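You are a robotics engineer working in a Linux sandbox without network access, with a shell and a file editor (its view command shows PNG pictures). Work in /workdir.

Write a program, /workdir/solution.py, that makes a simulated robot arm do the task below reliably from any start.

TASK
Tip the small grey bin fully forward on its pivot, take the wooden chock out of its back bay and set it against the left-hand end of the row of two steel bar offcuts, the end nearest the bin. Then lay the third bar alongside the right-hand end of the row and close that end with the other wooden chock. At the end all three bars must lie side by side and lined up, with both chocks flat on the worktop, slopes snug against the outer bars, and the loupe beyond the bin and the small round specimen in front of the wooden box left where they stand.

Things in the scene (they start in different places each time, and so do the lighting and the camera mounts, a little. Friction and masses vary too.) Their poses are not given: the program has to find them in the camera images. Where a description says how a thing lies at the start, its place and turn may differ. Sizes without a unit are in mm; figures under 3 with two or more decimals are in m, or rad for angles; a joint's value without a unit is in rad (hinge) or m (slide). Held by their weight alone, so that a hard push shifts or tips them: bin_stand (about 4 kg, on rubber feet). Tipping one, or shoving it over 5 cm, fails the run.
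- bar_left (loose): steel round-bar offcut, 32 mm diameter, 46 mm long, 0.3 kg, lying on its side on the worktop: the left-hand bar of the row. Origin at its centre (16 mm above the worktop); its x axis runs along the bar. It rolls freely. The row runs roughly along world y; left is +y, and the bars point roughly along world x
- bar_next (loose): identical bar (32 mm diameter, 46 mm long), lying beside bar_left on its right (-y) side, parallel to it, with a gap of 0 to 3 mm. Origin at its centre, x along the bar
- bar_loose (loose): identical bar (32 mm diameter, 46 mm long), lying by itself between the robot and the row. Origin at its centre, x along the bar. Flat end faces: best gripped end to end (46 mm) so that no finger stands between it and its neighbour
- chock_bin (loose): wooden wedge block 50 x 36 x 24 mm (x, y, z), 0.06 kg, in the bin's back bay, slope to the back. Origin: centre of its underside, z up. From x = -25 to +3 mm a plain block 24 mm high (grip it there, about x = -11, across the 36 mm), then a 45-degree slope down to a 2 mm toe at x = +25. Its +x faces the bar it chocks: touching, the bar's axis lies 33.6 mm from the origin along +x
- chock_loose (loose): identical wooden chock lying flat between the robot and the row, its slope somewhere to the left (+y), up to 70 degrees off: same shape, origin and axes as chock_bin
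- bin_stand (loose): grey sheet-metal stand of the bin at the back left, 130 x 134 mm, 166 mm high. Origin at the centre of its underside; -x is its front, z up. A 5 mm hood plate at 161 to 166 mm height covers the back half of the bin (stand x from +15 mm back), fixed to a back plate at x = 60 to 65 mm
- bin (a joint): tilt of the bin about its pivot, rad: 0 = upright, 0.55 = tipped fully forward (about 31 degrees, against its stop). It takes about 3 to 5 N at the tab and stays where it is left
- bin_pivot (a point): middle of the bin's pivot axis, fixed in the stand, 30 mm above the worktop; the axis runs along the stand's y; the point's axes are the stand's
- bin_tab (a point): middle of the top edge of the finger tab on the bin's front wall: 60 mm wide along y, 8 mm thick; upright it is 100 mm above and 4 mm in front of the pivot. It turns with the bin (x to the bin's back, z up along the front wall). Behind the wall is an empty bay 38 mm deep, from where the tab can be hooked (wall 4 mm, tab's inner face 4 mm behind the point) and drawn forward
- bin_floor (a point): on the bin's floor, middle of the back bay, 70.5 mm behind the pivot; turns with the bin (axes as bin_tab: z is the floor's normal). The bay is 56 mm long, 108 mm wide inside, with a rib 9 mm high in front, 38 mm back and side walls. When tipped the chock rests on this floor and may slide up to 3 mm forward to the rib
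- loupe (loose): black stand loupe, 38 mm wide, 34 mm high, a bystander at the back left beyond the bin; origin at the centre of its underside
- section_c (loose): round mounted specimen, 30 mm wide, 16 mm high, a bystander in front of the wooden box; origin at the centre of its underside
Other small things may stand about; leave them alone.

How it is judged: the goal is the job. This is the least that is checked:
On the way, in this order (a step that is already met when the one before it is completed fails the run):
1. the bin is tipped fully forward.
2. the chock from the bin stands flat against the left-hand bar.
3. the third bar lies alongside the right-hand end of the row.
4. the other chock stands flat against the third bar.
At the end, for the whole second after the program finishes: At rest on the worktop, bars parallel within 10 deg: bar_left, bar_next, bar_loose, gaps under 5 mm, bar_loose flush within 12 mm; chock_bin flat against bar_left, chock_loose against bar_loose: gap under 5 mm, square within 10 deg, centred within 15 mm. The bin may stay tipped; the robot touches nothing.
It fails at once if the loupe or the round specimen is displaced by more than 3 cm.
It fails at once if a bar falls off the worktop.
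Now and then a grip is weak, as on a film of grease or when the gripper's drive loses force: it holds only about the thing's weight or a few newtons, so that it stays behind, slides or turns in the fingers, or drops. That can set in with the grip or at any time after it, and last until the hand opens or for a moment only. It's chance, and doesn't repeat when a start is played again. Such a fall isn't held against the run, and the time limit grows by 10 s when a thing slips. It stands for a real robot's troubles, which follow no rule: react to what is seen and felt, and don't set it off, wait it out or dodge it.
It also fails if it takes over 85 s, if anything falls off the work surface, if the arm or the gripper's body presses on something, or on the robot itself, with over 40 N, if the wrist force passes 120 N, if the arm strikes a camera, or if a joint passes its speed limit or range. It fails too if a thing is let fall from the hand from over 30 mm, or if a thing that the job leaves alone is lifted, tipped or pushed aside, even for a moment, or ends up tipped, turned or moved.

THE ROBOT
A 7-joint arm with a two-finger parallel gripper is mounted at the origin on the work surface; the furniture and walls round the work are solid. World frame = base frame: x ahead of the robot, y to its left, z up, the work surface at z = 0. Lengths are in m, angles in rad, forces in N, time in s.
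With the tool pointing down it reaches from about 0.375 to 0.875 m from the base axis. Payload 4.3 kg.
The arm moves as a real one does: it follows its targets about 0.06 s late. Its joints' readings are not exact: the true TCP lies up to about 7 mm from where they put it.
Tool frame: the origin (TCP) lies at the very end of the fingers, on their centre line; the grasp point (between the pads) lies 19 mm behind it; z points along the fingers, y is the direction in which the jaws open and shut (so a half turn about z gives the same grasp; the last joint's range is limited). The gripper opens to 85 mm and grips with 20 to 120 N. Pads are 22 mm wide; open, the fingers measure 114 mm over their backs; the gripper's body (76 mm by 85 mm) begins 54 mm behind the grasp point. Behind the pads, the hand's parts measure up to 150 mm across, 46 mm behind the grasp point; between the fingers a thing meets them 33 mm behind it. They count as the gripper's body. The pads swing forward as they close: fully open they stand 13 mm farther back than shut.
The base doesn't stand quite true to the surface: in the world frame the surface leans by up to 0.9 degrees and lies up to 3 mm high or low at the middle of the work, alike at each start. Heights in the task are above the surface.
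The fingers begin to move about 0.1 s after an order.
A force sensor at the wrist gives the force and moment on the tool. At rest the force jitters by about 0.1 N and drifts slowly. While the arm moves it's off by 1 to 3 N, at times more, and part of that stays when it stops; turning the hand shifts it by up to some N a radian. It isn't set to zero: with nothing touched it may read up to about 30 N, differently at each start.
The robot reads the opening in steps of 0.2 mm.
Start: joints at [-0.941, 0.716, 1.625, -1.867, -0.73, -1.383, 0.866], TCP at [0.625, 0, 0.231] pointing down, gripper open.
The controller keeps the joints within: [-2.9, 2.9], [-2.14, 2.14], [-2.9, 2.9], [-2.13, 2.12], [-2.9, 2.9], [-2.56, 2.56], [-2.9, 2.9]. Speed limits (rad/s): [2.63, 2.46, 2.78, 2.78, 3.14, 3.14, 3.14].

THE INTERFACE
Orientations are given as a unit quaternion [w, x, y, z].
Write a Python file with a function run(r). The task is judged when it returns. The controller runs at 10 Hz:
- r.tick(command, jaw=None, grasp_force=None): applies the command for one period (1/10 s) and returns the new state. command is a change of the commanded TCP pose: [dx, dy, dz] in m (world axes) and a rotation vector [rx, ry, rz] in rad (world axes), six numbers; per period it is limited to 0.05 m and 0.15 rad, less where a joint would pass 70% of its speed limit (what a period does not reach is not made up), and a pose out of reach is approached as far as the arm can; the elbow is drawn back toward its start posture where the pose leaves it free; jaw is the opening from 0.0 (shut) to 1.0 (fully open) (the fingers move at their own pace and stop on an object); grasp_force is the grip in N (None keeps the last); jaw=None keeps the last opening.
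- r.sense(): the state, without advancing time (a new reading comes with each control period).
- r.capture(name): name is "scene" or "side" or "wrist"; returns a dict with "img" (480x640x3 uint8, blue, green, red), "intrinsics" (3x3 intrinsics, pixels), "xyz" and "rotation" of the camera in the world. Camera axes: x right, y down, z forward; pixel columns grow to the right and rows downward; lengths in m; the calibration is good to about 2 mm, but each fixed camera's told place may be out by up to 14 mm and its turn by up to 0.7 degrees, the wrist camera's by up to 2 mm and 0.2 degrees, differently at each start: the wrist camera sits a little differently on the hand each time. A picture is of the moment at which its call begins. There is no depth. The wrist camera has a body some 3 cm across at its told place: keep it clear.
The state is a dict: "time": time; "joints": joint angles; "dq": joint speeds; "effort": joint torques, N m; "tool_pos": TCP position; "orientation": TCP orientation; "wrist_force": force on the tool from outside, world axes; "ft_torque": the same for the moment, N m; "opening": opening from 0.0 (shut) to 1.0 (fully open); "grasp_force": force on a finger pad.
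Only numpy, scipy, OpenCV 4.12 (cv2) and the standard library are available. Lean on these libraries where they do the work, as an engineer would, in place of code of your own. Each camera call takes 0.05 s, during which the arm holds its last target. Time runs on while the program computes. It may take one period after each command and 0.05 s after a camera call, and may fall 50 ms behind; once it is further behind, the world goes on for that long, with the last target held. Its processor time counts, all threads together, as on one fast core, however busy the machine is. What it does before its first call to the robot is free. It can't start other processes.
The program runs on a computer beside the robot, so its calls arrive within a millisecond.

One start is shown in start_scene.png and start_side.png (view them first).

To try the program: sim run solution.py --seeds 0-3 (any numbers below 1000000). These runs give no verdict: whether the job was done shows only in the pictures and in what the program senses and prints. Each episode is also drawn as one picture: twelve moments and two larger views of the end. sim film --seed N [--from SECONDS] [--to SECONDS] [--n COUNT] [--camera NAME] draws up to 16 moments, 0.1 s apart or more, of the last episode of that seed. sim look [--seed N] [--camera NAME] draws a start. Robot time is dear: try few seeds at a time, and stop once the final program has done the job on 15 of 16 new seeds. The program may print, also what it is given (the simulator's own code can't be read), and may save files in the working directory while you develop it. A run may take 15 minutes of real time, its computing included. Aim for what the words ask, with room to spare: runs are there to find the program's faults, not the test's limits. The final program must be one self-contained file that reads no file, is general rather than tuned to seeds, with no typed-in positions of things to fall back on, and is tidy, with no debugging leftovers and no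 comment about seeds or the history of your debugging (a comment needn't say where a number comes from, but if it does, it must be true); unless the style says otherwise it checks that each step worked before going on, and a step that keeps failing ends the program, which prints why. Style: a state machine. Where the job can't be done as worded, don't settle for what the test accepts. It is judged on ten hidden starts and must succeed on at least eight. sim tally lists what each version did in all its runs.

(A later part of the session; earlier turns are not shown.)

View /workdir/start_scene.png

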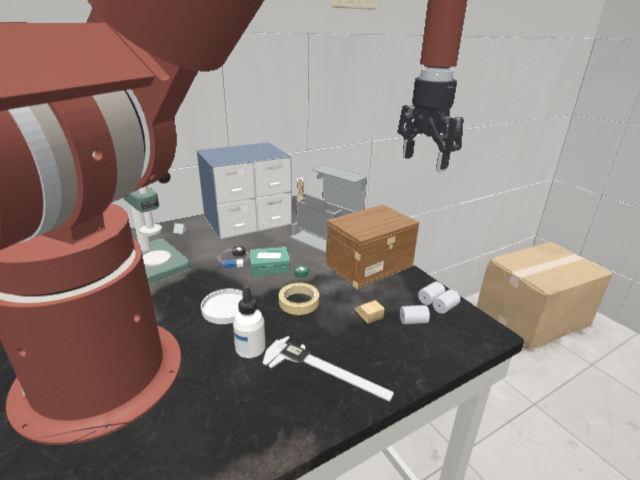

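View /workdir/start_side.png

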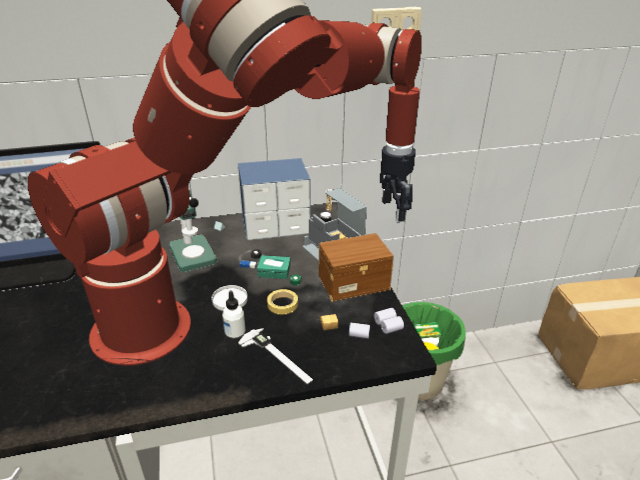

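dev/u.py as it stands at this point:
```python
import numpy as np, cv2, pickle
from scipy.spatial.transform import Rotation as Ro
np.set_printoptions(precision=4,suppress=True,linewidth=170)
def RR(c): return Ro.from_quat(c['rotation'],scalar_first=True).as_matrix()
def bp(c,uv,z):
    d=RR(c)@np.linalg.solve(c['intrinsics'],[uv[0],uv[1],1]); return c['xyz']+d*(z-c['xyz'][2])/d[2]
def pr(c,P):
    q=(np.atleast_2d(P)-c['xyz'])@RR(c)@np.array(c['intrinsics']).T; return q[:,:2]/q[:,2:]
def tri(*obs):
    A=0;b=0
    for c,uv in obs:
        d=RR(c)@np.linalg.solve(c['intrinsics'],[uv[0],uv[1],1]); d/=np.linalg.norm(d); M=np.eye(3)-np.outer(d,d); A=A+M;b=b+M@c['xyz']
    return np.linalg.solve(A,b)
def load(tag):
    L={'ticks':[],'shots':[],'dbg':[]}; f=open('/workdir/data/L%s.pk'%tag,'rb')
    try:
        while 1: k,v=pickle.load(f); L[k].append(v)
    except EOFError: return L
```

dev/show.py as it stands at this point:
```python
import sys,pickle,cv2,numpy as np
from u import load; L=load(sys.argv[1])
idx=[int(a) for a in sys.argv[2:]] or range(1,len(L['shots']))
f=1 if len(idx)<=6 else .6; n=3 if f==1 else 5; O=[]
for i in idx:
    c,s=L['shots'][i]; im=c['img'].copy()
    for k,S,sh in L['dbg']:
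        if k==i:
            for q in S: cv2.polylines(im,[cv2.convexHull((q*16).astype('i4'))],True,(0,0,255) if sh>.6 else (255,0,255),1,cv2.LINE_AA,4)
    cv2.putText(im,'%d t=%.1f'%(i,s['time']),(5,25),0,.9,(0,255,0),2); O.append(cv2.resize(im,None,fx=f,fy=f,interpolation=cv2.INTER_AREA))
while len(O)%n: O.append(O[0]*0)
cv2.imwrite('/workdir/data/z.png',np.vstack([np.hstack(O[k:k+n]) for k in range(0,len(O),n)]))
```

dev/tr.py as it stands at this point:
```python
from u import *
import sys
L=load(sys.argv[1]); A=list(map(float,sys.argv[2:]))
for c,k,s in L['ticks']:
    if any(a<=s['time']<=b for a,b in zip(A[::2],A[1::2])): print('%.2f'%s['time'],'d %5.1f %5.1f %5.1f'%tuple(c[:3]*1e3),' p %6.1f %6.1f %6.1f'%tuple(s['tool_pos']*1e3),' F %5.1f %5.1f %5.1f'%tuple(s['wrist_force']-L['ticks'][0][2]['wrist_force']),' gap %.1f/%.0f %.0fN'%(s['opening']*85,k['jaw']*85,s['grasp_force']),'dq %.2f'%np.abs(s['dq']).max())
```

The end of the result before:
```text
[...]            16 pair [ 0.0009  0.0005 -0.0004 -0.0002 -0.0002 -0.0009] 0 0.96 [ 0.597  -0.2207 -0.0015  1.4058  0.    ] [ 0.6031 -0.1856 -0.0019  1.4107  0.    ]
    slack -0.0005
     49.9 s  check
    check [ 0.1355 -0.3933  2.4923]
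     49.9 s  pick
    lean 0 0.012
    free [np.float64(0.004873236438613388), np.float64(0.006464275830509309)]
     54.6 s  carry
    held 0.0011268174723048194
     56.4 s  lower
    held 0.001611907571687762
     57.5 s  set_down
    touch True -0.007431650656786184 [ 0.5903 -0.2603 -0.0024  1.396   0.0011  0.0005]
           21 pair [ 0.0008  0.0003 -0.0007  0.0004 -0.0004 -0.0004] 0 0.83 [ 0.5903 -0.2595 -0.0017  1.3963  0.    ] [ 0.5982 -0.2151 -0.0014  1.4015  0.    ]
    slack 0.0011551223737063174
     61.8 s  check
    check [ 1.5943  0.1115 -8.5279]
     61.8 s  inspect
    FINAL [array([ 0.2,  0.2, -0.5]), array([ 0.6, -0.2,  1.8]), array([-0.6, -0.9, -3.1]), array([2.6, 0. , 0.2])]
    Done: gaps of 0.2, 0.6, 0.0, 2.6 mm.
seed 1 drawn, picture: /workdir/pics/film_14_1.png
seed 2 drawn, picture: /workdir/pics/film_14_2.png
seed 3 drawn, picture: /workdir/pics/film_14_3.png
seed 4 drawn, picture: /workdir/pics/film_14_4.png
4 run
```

```bash
cd /workdir/dev; cat > ev.py <<'E'
from u import *
import sys
for t in sys.argv[1:]:
    T=load(t)['ticks']; F0=T[0][2]['wrist_force']; last=-9; print(t,'F:',end=' ')
    for c,k,s in T:
        f=np.linalg.norm(s['wrist_force']-F0)
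        if f>30: print('%.1f:%.0f'%(s['time'],f),end=' ')
    print('\n   grip:',end=' ')
    for c,k,s in T:
        if abs(s['grasp_force']-last)>9: print('%.1f:%.0fN/%.1f'%(s['time'],s['grasp_force'],s['opening']*85),end=' '); last=s['grasp_force']
    print()
E
python3 ev.py 06011 03327 04544 05060; python3 show.py 03327 5 6 7 8 9 10 12 13 22 23 25 26 27 28 29; cp ../data/z.png ../data/z2.png; python3 show.py 04544 9 11 16 17 18 19 20 22 23 24 25 26 27 28;  python3 tr.py 03327 17.4 21.3; sed -n '/^seed 2/,/^seed 3/p' ../data/last.txt | grep -E "^ +(5|6|7|8|9|10|27) "
```

View /workdir/data/z2.png

View /workdir/data/z.png

```text
06011 F: 7.7:70 7.8:66 7.9:53 14.9:66 15.0:50 15.1:44 15.2:44 15.3:44 15.4:44 48.1:46 55.6:44 55.7:40 55.8:40 
   grip: 5.6:3N/51.0 5.7:34N/45.3 7.7:44N/45.1 8.0:0N/53.9 12.9:34N/45.3 14.9:44N/45.1 16.4:0N/53.9 28.0:39N/35.1 36.3:0N/43.9 43.0:35N/45.3 49.5:0N/53.9 55.6:33N/35.3 62.1:0N/43.9 
03327 F: 24.6:31 24.7:31 24.8:31 24.9:31 26.2:73 26.4:48 26.5:47 26.6:48 26.7:44 26.8:42 26.9:42 27.0:42 27.1:45 27.2:48 27.3:50 27.4:52 27.5:54 27.6:55 27.7:56 27.8:57 27.9:57 28.0:57 28.1:57 32.1:32 32.2:32 32.3:32 32.4:31 33.7:60 33.8:39 33.9:40 34.0:40 34.1:39 34.2:37 34.3:38 34.4:35 57.3:59 63.7:30 65.2:65 65.3:34 
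   grip: 6.3:2N/0.0 11.9:40N/34.9 20.4:0N/43.9 24.6:34N/35.3 26.2:44N/35.1 28.2:0N/43.9 32.1:34N/35.3 35.8:0N/43.9 42.6:35N/45.3 48.4:0N/53.9 53.2:33N/35.3 57.3:42N/35.1 59.8:0N/43.9 63.7:34N/35.1 67.8:0N/43.9 
04544 F: 28.8:100 28.9:92 29.0:97 29.1:114 29.2:107 32.5:31 32.6:31 32.7:31 36.8:45 45.5:30 45.6:30 51.6:31 51.7:31 59.1:34 59.2:34 59.3:34 70.8:31 70.9:31 73.1:41 73.2:64 73.4:51 73.5:51 73.6:53 73.7:47 73.8:42 73.9:45 74.0:44 74.1:43 74.2:42 74.3:41 74.4:40 74.5:39 74.6:38 74.7:38 74.8:36 74.9:37 75.0:37 75.1:37 
   grip: 6.4:2N/0.0 12.1:40N/34.9 20.5:0N/43.9 26.8:35N/45.3 28.8:49N/45.1 29.3:0N/58.2 32.5:35N/45.3 38.2:0N/53.9 45.4:33N/34.9 48.2:0N/47.8 51.6:33N/34.9 51.8:13N/35.5 51.9:2N/35.7 59.1:33N/35.3 65.7:0N/43.9 70.8:34N/35.1 71.0:18N/35.5 73.1:41N/35.3 75.2:0N/43.9 
05060 F: 7.0:43 7.1:42 13.3:65 13.4:60 13.6:60 13.7:60 13.8:61 13.8:53 13.9:51 14.1:49 14.2:48 14.2:47 14.3:46 14.4:46 14.6:46 14.7:46 14.8:46 47.2:42 54.5:38 54.5:33 54.6:33 
   grip: 5.2:36N/45.3 7.3:0N/53.9 11.6:34N/45.3 13.3:44N/45.1 14.8:0N/53.9 26.5:40N/35.1 35.2:0N/43.9 42.7:35N/45.3 48.5:0N/53.9 54.5:34N/35.3 60.5:0N/43.9 
17.46 d  -0.0   0.0  -0.9  p  567.7  -93.7   17.3  F  -0.5  -0.9  -0.5  gap 34.9/0 40N dq 0.11
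17.56 d   0.0   0.0  -0.9  p  568.1  -94.2   17.0  F  -0.3  -0.8   0.1  gap 34.9/0 40N dq 0.11
17.66 d   0.0   0.0  -0.9  p  568.0  -94.2   15.9  F  -0.7  -1.1  -0.2  gap 34.9/0 40N dq 0.09
17.76 d   0.0   0.0  -0.9  p  567.7  -93.9   14.5  F  -0.5  -1.0  -0.5  gap 34.9/0 40N dq 0.09
17.86 d   0.0   0.0  -0.9  p  567.6  -93.6   13.3  F  -0.7  -0.7   0.1  gap 34.9/0 40N dq 0.08
17.96 d   0.0   0.0  -0.9  p  567.6  -93.6   12.4  F  -0.7  -1.0  -0.3  gap 34.9/0 40N dq 0.08
18.06 d   0.0   0.0  -0.9  p  567.6  -93.7   11.6  F  -0.5  -0.9   0.0  gap 34.9/0 40N dq 0.08
18.16 d   0.0   0.0  -0.9  p  567.7  -93.7   10.7  F  -0.1  -1.0   0.0  gap 34.9/0 40N dq 0.07
18.26 d   0.0   0.0  -0.9  p  567.7  -93.7    9.8  F  -0.1  -0.7   0.4  gap 34.9/0 40N dq 0.07
18.36 d   0.0   0.0  -0.9  p  567.7  -93.7    8.9  F  -1.2   1.1   7.8  gap 34.9/0 41N dq 0.06
18.46 d   0.0   0.0   1.6  p  568.0  -93.5    8.7  F  -1.4  -2.4  12.1  gap 34.9/0 41N dq 0.06
18.61 d  -0.0  -0.2  -0.0  p  568.5  -93.0    9.0  F  -1.7  -0.5   7.1  gap 34.9/0 40N dq 0.04
18.71 d  -0.1  -0.4   0.0  p  568.6  -93.2    9.0  F  -1.1   1.0   6.2  gap 34.9/0 40N dq 0.05
18.81 d  -0.1  -0.6   0.0  p  568.7  -93.5    9.1  F  -0.7   0.4   4.2  gap 34.9/0 40N dq 0.04
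18.91 d  -0.2  -0.8   0.0  p  568.7  -94.2    9.2  F  -0.4  -0.2   2.0  gap 34.9/0 40N dq 0.04
19.01 d  -0.2  -1.0   0.0  p  568.1  -95.4    9.3  F  -0.4  -0.3   0.8  gap 34.9/0 40N dq 0.05
19.11 d  -0.3  -1.2   0.0  p  567.1  -96.8    9.4  F  -0.1  -0.7   0.6  gap 34.9/0 40N dq 0.05
19.21 d  -0.3  -1.4   0.0  p  566.6  -98.1    9.5  F  -0.6  -0.6  -0.1  gap 34.9/0 40N dq 0.05
19.31 d  -0.3  -1.3   0.0  p  566.2  -99.6    9.6  F  -0.4  -0.8  -0.2  gap 34.9/0 40N dq 0.05
19.41 d  -0.3  -1.1   0.0  p  565.8 -101.0    9.7  F  -0.5  -0.8  -0.6  gap 34.9/0 40N dq 0.04
19.51 d  -0.2  -1.0   0.0  p  565.6 -102.1    9.8  F  -0.3  -0.9  -0.4  gap 34.9/0 40N dq 0.04
19.61 d  -0.2  -0.8   0.0  p  565.4 -103.0    9.9  F  -0.5  -0.9  -0.4  gap 34.9/0 40N dq 0.03
19.71 d  -0.1  -0.6   0.0  p  565.3 -103.6   10.0  F  -0.6  -1.1  -0.2  gap 34.9/0 40N dq 0.03
19.81 d  -0.1  -0.4   0.0  p  565.2 -104.1   10.1  F  -0.5  -0.7  -0.3  gap 34.9/0 40N dq 0.03
19.91 d  -0.0  -0.2   0.0  p  565.2 -104.4   10.2  F  -0.5  -0.8  -0.5  gap 34.9/0 40N dq 0.02
20.01 d  -0.0   0.0   0.0  p  565.2 -104.5   10.3  F  -0.6  -0.9  -0.4  gap 34.9/0 40N dq 0.02
20.11 d   0.0   0.0   0.0  p  565.2 -104.5   10.3  F  -0.5  -0.8  -0.5  gap 34.9/0 40N dq 0.02
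20.21 d   0.0   0.0   0.0  p  565.3 -104.5   10.4  F  -0.6  -0.7  -0.3  gap 34.9/0 40N dq 0.02
20.31 d   0.0   0.0   0.0  p  565.3 -104.5   10.4  F  -0.4  -0.9  -0.2  gap 34.9/44 40N dq 0.02
20.41 d   0.0   0.0   0.0  p  565.3 -104.6   10.5  F  -0.4  -0.8   0.2  gap 43.9/44 0N dq 0.02
20.51 d   0.0  -0.0   2.0  p  565.0 -104.5   10.6  F  -0.7  -0.7   0.1  gap 43.9/44 0N dq 0.03
20.61 d   0.0   0.0   4.0  p  564.1 -104.3   11.8  F  -0.4  -0.3  -0.0  gap 43.9/44 0N dq 0.08
20.71 d   0.0   0.0   6.0  p  564.3 -104.6   16.5  F   0.4  -0.3  -0.3  gap 43.9/44 0N dq 0.12
20.81 d   0.0   0.0   6.3  p  564.8 -104.2   24.2  F  -1.0  -0.4   0.0  gap 43.9/44 0N dq 0.15
20.91 d   0.0   0.0   4.3  p  565.8 -104.7   31.7  F  -0.9  -1.0   1.0  gap 43.9/44 0N dq 0.11
21.01 d   0.0   0.0   2.3  p  566.4 -105.3   35.9  F   0.0  -0.6   1.1  gap 43.9/44 0N dq 0.04
21.11 d   0.0   0.0   0.2  p  566.1 -105.5   36.7  F  -0.5  -0.6   0.3  gap 43.9/44 0N dq 0.01
21.21 d   0.0   0.0   5.0  p  565.4 -105.3   37.0  F  -0.7  -0.6   0.2  gap 43.9/54 0N dq 0.08
           5 track [-0.0006 -0.0002 -0.0005 -0.0644] 0.98 1.0 [ 0.5573 -0.1022  0.0432 -1.7301 -0.0648]
           5 track [-0.0006 -0.0002 -0.0005 -0.0649] 0.98 0.98 [ 0.5573 -0.1022  0.0432 -1.7301 -0.0653]
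           5 bars 0.99 0.7 [ 0.5584 -0.1494  0.0012  1.4094  0.    ]
           5 bars 0.99 0.94 [ 0.5537 -0.1824  0.0015  1.3976  0.    ]
           6 pair [ 0.0006  0.0001 -0.0018 -0.0001  0.0008 -0.0013] 0 0.75 [ 0.5662 -0.1047 -0.0006 -1.7319  0.    ] [ 0.5576 -0.1494 -0.0001  1.4094  0.    ]
           7 bars 0.97 0.72 [ 0.5575 -0.1519  0.0013  1.4279  0.    ]
           7 bars 0.98 0.8 [ 0.5526 -0.1846  0.0006  1.3953  0.    ]
           7 track [-0.     -0.0001 -0.0018 -0.0022] 0.98 0.97 [ 0.5634 -0.1157 -0.0016 -1.7342  0.    ]
           7 track [ 0.     -0.0001 -0.0017 -0.0028] 0.98 0.97 [ 0.5633 -0.1157 -0.0016 -1.7347  0.    ]
           8 track [ 0.0008 -0.0003 -0.0027 -0.0022] 0.98 0.95 [ 0.5629 -0.1164 -0.0025 -1.7364  0.    ]
           8 track [ 0.0008 -0.0003 -0.0028 -0.0021] 0.98 0.95 [ 0.5629 -0.1164 -0.0026 -1.7362  0.    ]
           9 pair [ 0.0008  0.0004 -0.0023 -0.0012  0.0003 -0.0016] 0 0.72 [ 0.5637 -0.1076 -0.001  -1.7134  0.    ] [ 0.557  -0.153  -0.0003  1.4279  0.    ]
           10 bars 0.96 0.72 [ 0.5568 -0.1521 -0.0007  1.4161  0.    ]
           10 bars 0.98 0.97 [ 0.5521 -0.1855 -0.      1.3975  0.    ]
           10 track [-0.0007 -0.0008 -0.0025  0.005 ] 0.98 0.97 [ 0.5619 -0.1146 -0.0023 -1.7044  0.    ]
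           10 track [-0.0006 -0.0008 -0.0025  0.0046] 0.98 0.95 [ 0.5619 -0.1146 -0.0023 -1.7048  0.    ]
           27 bars 0.96 0.76 [ 0.5497 -0.1989  0.0013  1.4185  0.    ]
           27 bars 0.96 0.99 [ 0.5541 -0.1674  0.0012  1.3935  0.    ]
           27 bars 0.93 0.99 [ 0.5584 -0.1355  0.0007  1.3939  0.    ]
```

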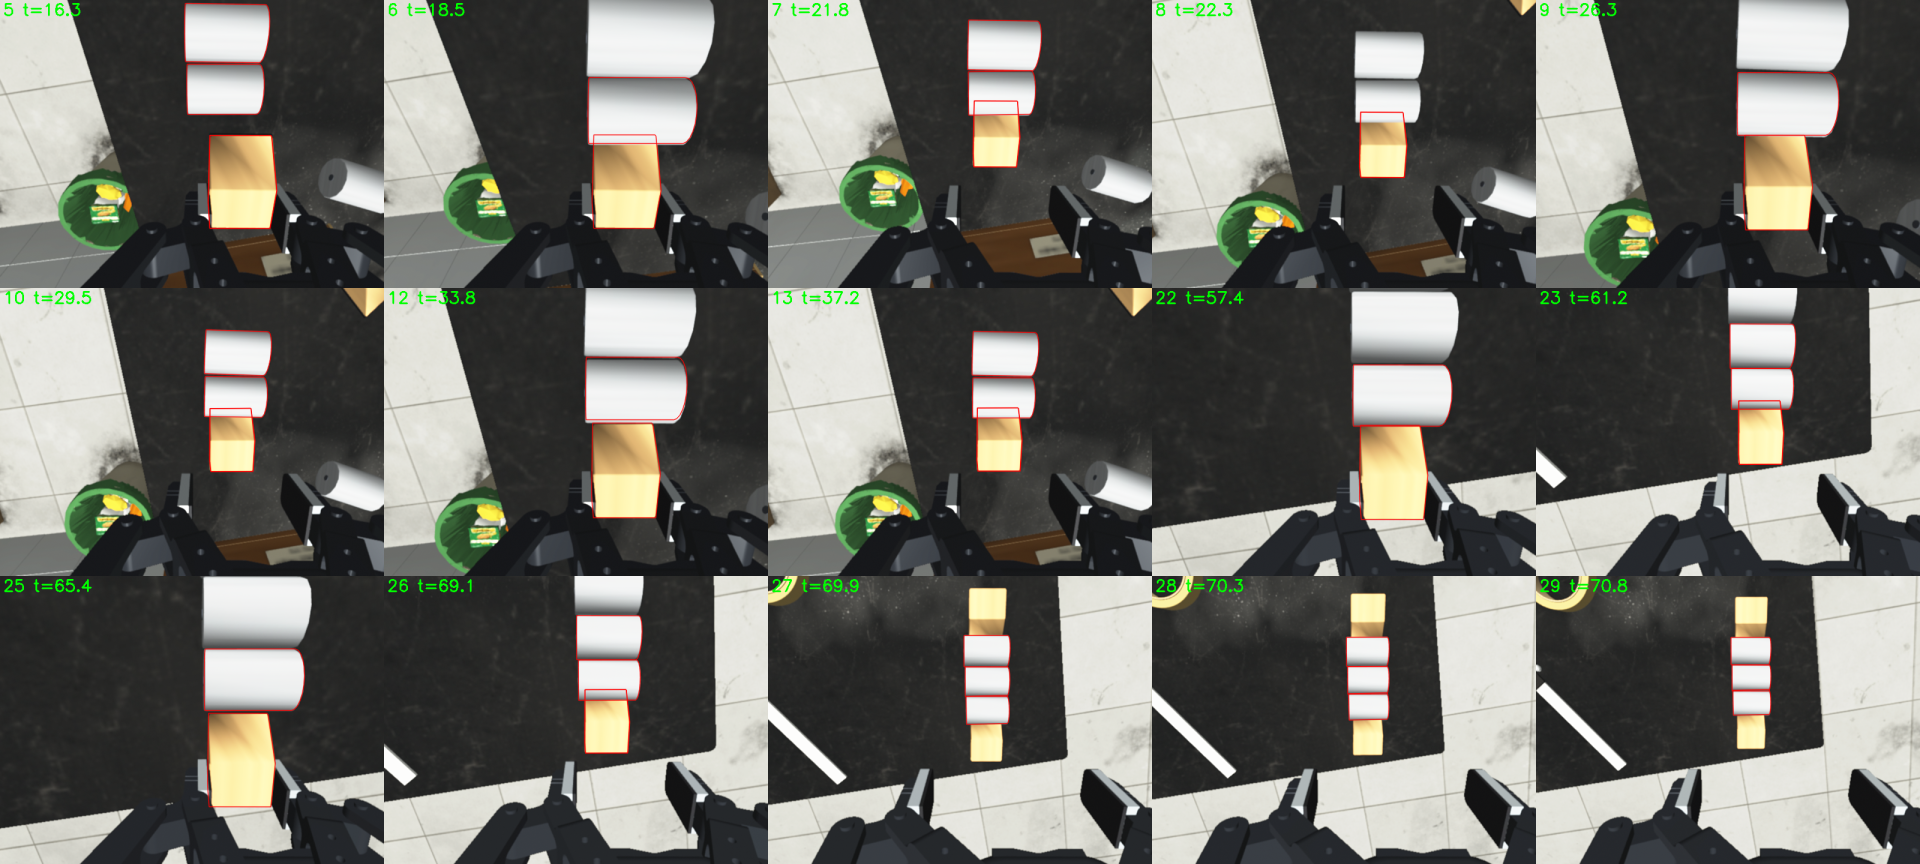

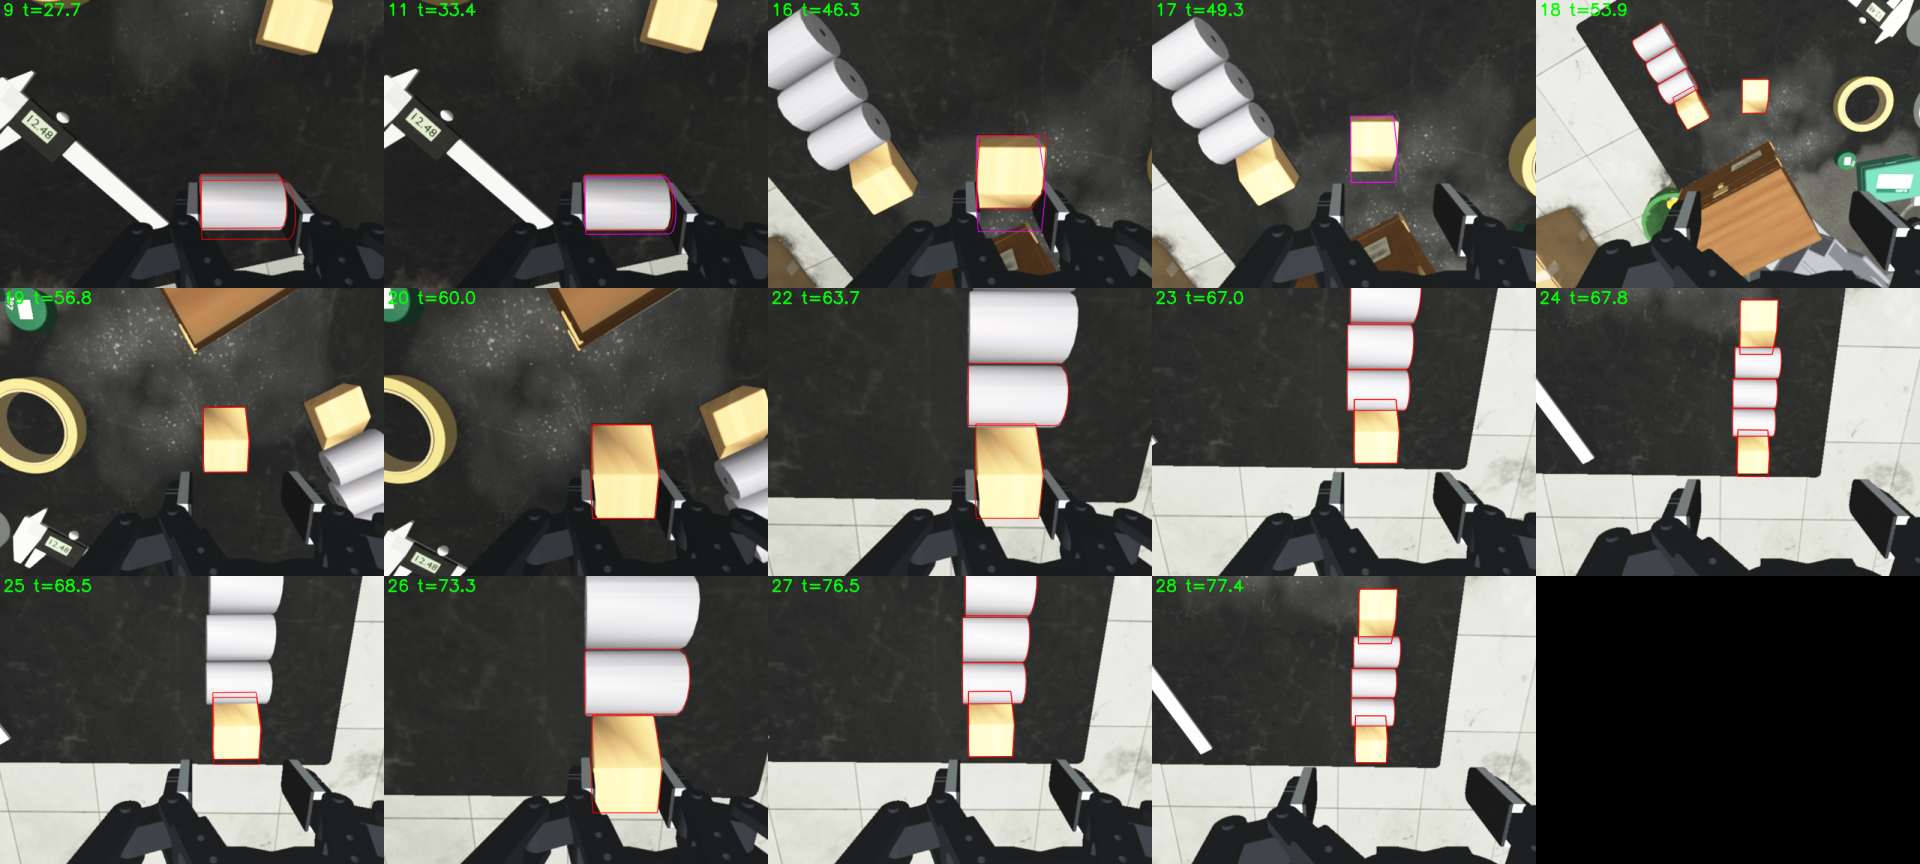

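```bash
cd /workdir/dev; sed -n '/^seed 3/,/^seed 4/p' ../data/last.txt | grep -E "^ +(1|8|9|10|11|15|17|18) "; python3 tr.py 04544 25.5 29.4; python3 - <<'E'
from u import *
L=load('04544'); cv2.imwrite('/workdir/data/z.png',np.hstack([cv2.resize(L['shots'][1][0]['img'][100:340,180:500],None,fx=3,fy=3,interpolation=cv2.INTER_CUBIC),cv2.resize(L['shots'][8][0]['img'][150:390,220:540],None,fx=3,fy=3,interpolation=cv2.INTER_CUBIC)]))
E
```

View /workdir/data/z.png

```text
           1 bars 0.94 1.0 [ 0.3959 -0.1764 -0.0001  1.3044  0.    ]
           1 bars 0.99 0.71 [ 0.5518 -0.1755  0.0012  1.5814  0.    ]
           1 bars 0.97 0.78 [ 0.5534 -0.1431  0.0014  1.6097  0.    ]
           1 chock [0.57 0.58] 0.71 [ 0.4632 -0.0794  0.0001 -2.0473  0.    ]
           8 bars 0.95 1.0 [ 0.3991 -0.1794  0.0014  1.3045  0.    ]
           9 track [-0.0015 -0.0019] 0.75 0.93 [ 0.4001 -0.1807  0.042   1.3026  0.    ]
           9 track [-0.0002  0.01  ] 0.87 0.9 [ 0.4005 -0.1794  0.0539  1.3026  0.    ]
           10 bars 0.94 1.0 [ 0.3985 -0.1794  0.0017  1.3056  0.    ]
           11 track [-0.0004  0.0012] 0.76 0.9 [ 0.4    -0.181   0.0455  1.3035  0.    ]
           11 track [-0.0001  0.0054] 0.89 0.48 [ 0.4001 -0.1807  0.0498  1.3035  0.    ]
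           15 track [-0.0012 -0.0005 -0.0005 -0.0182] 0.62 0.21 [ 0.4633 -0.0782  0.0002 -2.0654  0.    ]
           15 track [-0.0008  0.006   0.0008 -0.0139] 0.79 0.53 [ 0.4689 -0.0814  0.0015 -2.0611  0.    ]
           17 track [0.0024 0.0017 0.0003 0.0098] 0.79 0.51 [ 0.4693 -0.0844  0.001  -2.0513  0.    ]
           17 track [0.0024 0.0017 0.0002 0.0087] 0.79 0.5 [ 0.4692 -0.0843  0.0008 -2.0524  0.    ]
           18 bars 0.94 0.99 [ 0.5556 -0.2109  0.0008  1.5837  0.    ] [ 0.5555 -0.1785  0.0008  1.583   0.    ] [ 0.5571 -0.1461  0.0008  1.5866  0.    ]
           18 chock [0.87 0.97] 0.97 [ 0.5573 -0.1117  0.0002 -1.5611  0.    ]
           18 chock [0.79 0.98] 0.99 [ 0.4665 -0.0818 -0.0004  1.0966  0.    ]
25.51 d   0.0   0.0  -3.0  p  400.8 -179.2   47.8  F  -0.9  -0.6  -0.2  gap 63.9/64 0N dq 0.07
25.61 d   0.0   0.0  -4.0  p  400.2 -180.2   44.3  F  -0.8  -0.4  -0.4  gap 63.9/64 0N dq 0.11
25.71 d   0.0   0.0  -5.0  p  399.2 -180.8   39.0  F  -1.1  -1.0  -0.7  gap 63.9/64 0N dq 0.14
25.81 d   0.0   0.0  -6.0  p  398.8 -180.4   32.9  F  -0.4  -0.1  -0.2  gap 63.9/64 0N dq 0.15
25.91 d   0.0   0.0  -5.7  p  398.8 -179.6   26.5  F  -0.5  -0.8  -0.3  gap 63.9/64 0N dq 0.14
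26.01 d   0.0   0.0  -4.7  p  398.6 -179.1   20.9  F  -0.8   0.1  -1.6  gap 63.9/64 0N dq 0.12
26.11 d   0.0   0.0  -3.7  p  398.6 -179.0   16.7  F  -1.1   0.2  -1.1  gap 63.9/64 0N dq 0.09
26.21 d   0.0   0.0  -2.7  p  398.9 -179.1   13.9  F  -0.4  -0.3  -1.0  gap 63.9/64 0N dq 0.06
26.31 d   0.0   0.0  -1.7  p  399.2 -179.2   12.1  F  -0.5  -0.6  -0.9  gap 63.9/64 0N dq 0.04
26.41 d   0.0   0.0  -0.6  p  399.3 -179.3   11.0  F  -0.6  -0.4  -0.7  gap 63.9/64 0N dq 0.01
26.51 d   0.0   0.0  -0.0  p  399.3 -179.3   10.8  F  -0.7  -0.4  -0.6  gap 63.9/64 0N dq 0.00
26.61 d   0.0   0.0   0.0  p  399.3 -179.3   10.8  F  -0.9  -0.4  -0.8  gap 63.9/0 0N dq 0.00
26.71 d   0.0   0.0   0.0  p  399.3 -179.3   10.8  F  -0.6  -0.4  -0.8  gap 51.0/0 0N dq 0.00
26.81 d   0.0   0.0   0.0  p  399.3 -179.3   10.9  F  -1.5   4.3  23.7  gap 45.3/0 35N dq 0.00
26.91 d   0.0   0.0   0.0  p  399.3 -179.3   10.9  F  -1.8   2.8  22.5  gap 45.3/0 35N dq 0.00
27.01 d   0.0   0.0   0.0  p  399.3 -179.3   10.9  F  -2.1   2.7  22.2  gap 45.3/0 35N dq 0.00
27.11 d  -0.0  -0.0   3.7  p  399.5 -179.4   11.1  F  -0.6  -0.8  -4.3  gap 45.1/0 36N dq 0.02
27.21 d   0.0   0.0   7.5  p  398.8 -179.1   14.2  F  -0.8  -0.5  -5.5  gap 45.1/0 36N dq 0.22
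27.31 d   0.0   0.0  11.2  p  395.6 -177.9   23.3  F  -1.8   0.3  -5.1  gap 45.1/0 36N dq 0.31
27.41 d   0.0   0.0   9.7  p  395.0 -177.7   36.5  F  -0.9   0.5  -4.6  gap 45.1/0 36N dq 0.30
27.51 d   0.0   0.0   6.0  p  397.4 -178.4   48.0  F  -1.0  -0.2  -4.1  gap 45.1/0 36N dq 0.19
27.61 d   0.0   0.0   1.8  p  400.5 -179.1   53.4  F   0.5  -0.6  -3.7  gap 45.1/0 36N dq 0.04
27.76 d   0.0   0.0  -1.2  p  400.4 -179.3   52.3  F  -0.8  -1.1  -3.8  gap 45.1/0 36N dq 0.06
27.86 d   0.0   0.0  -2.5  p  398.1 -178.7   49.1  F  -1.1  -0.3  -4.0  gap 45.1/0 36N dq 0.09
27.96 d   0.0   0.0  -3.7  p  397.7 -179.3   45.3  F  -0.8  -0.6  -4.2  gap 45.1/0 36N dq 0.13
28.06 d   0.0   0.0  -5.0  p  398.7 -179.9   40.9  F  -0.6  -0.5  -4.0  gap 45.1/0 36N dq 0.13
28.16 d   0.0   0.0  -5.0  p  398.9 -179.5   35.7  F  -0.1  -0.7  -4.7  gap 45.1/0 36N dq 0.12
28.26 d   0.0   0.0  -5.0  p  399.0 -179.3   30.5  F  -1.0  -0.8  -4.7  gap 45.1/0 36N dq 0.12
28.36 d   0.0   0.0  -5.0  p  399.3 -179.3   25.5  F  -1.2  -0.3  -3.5  gap 45.1/0 36N dq 0.12
28.46 d   0.0   0.0  -5.0  p  399.6 -179.4   20.8  F  -0.8   0.2  -4.3  gap 45.1/0 36N dq 0.11
28.56 d   0.0   0.0  -4.1  p  399.7 -179.5   16.1  F  -0.8  -0.3  -4.4  gap 45.1/0 36N dq 0.10
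28.66 d   0.0   0.0  -2.9  p  399.6 -179.4   12.3  F  -1.0  -0.8  -4.6  gap 45.1/0 36N dq 0.07
28.76 d   0.0   0.0  -1.6  p  399.5 -179.6   10.4  F   1.3   7.2  99.8  gap 45.1/0 49N dq 0.02
28.86 d   0.0   0.0  -1.2  p  399.5 -179.7   10.3  F  -7.8  13.3  90.2  gap 45.1/0 48N dq 0.01
28.96 d   0.0   0.0  -1.2  p  399.5 -179.9   10.0  F -14.5  11.8  94.9  gap 45.1/0 49N dq 0.02
29.06 d   0.0   0.0  -1.2  p  399.4 -180.2    9.1  F -16.3   9.9 112.3  gap 45.1/0 52N dq 0.03
29.16 d   0.0   0.0   0.0  p  399.3 -180.5    8.1  F -14.2   7.2 106.1  gap 45.1/64 53N dq 0.02
29.26 d   0.0   0.0   0.0  p  400.2 -180.8    7.1  F  -0.7  -0.3  -0.6  gap 58.2/64 0N dq 0.03
29.36 d   0.0   0.0   0.0  p  399.9 -180.7    6.5  F  -1.0  -0.6  -0.6  gap 63.9/64 0N dq 0.01
```

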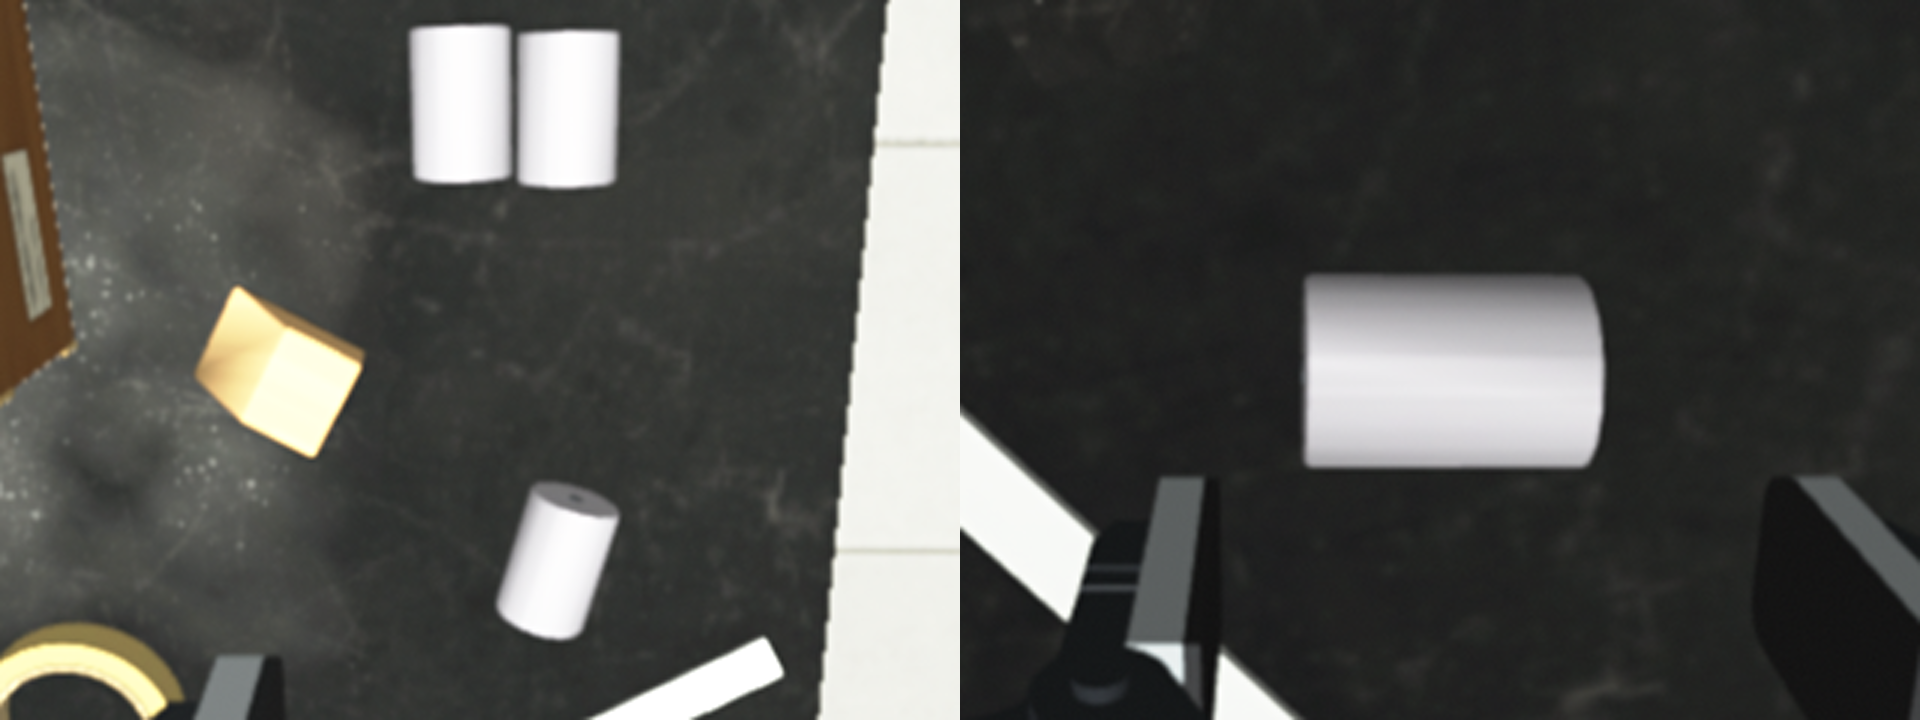

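```bash
cd /workdir/dev; python3 - <<'E'
from u import *
for t in ('04050','06011','03327','04544','05060'):
    L=load(t); B=[];C=[]
    for i,S,sh in L['dbg']:
        if sh<.9: continue
        im=cv2.GaussianBlur(L['shots'][i][0]['img'],(0,0),.6)
        for q in S:
            if len(q) not in(48,10) or q[:,1].max()>300: continue
            m=cv2.fillConvexPoly(np.zeros((480,640),'u1'),cv2.convexHull(q.astype('i4')),1); m=cv2.erode(m,np.ones((7,7)))>0
            (B if len(q)==48 else C).append(im[m].astype(int))
    for n,X in(('bar',np.vstack(B)),('chock',np.vstack(C))):
        h=X[X[:,2]>248]; print(t,n,'sat',len(h),np.percentile(h[:,2]-h[:,0],[1,5,20,50,99,100]) if len(h) else '', 'dark',np.percentile(X.min(1),[.1,1,5]),'r-b',np.percentile(X[:,2]-X[:,0],[1,50,99]))
im=load('04544')['shots'][1][0]['img']; print(im[222:240:4,275:295:4].reshape(-1,3))
for s in range(24):
    im=cv2.imread(f'/workdir/data/looks/w{s}.png').astype(int); f=im[40:140,400:520].reshape(-1,3); print(np.median(f,0),end='')
E
```

```text
04050 bar sat 15198 [-4. -3. -3. -3.  0.  0.] dark [104. 126. 169.] r-b [-15.  -8.  -1.]
04050 chock sat 9955 [61. 63. 65. 71. 86. 89.] dark [67. 76. 98.] r-b [-15.3  74.  101. ]
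06011 bar sat 68 [-3.   -2.65 -2.   -1.    0.    0.  ] dark [132. 150. 178.] r-b [-5. -2.  5.]
06011 chock sat 20912 [ 57.  61.  71.  80. 104. 106.] dark [ 90. 100. 116.] r-b [ -3.  86. 111.]
03327 bar sat 1636 [-1. -1. -1.  0.  0.  0.] dark [ 95. 123. 154.] r-b [-5. -1.  0.]
03327 chock sat 45162 [ 45.  57.  63.  69. 100. 103.] dark [ 78.  88. 102.] r-b [ -4.  70. 110.]
04544 bar sat 21794 [-1. -1.  0.  1.  2.  2.] dark [120. 143. 178.] r-b [-2. -1.  2.]
04544 chock sat 35122 [26. 29. 37. 43. 92. 94.] dark [ 87. 104. 123.] r-b [ -8.  52. 103.]
05060 bar sat 0  dark [133. 160. 201.] r-b [-9. -3. -2.]
05060 chock sat 28667 [ 66.  69.  73.  81.  98. 102.] dark [ 71.  90. 111.] r-b [-11.  83. 108.]
[[236 255 255]
 [234 255 255]
 [229 254 255]
 [230 254 255]
 [229 254 255]
 [234 255 255]
 [235 255 255]
 [237 255 255]
 [233 255 255]
 [228 254 255]
 [229 254 255]
 [232 255 255]
 [234 255 255]
 [235 255 255]
 [236 255 255]
 [230 255 255]
 [228 254 255]
 [228 254 255]
 [232 255 255]
 [236 255 255]
 [228 254 255]
 [230 254 255]
 [230 255 255]
 [228 254 255]
 [167 241 255]]
[192. 198. 195.][201. 214. 219.][203. 213. 212.][205. 216. 215.][232. 238. 239.][232. 235. 235.][223. 229. 230.][211. 222. 226.][211. 224. 227.][227. 233. 235.][182. 196. 198.][210. 217. 220.][200. 212. 213.][211. 218. 217.][178. 187. 190.][212. 223. 227.][207. 219. 221.][210. 226. 227.][187. 201. 202.][228. 232. 232.][181. 190. 190.][224. 231. 232.][217. 225. 226.][193. 209. 212.]
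```

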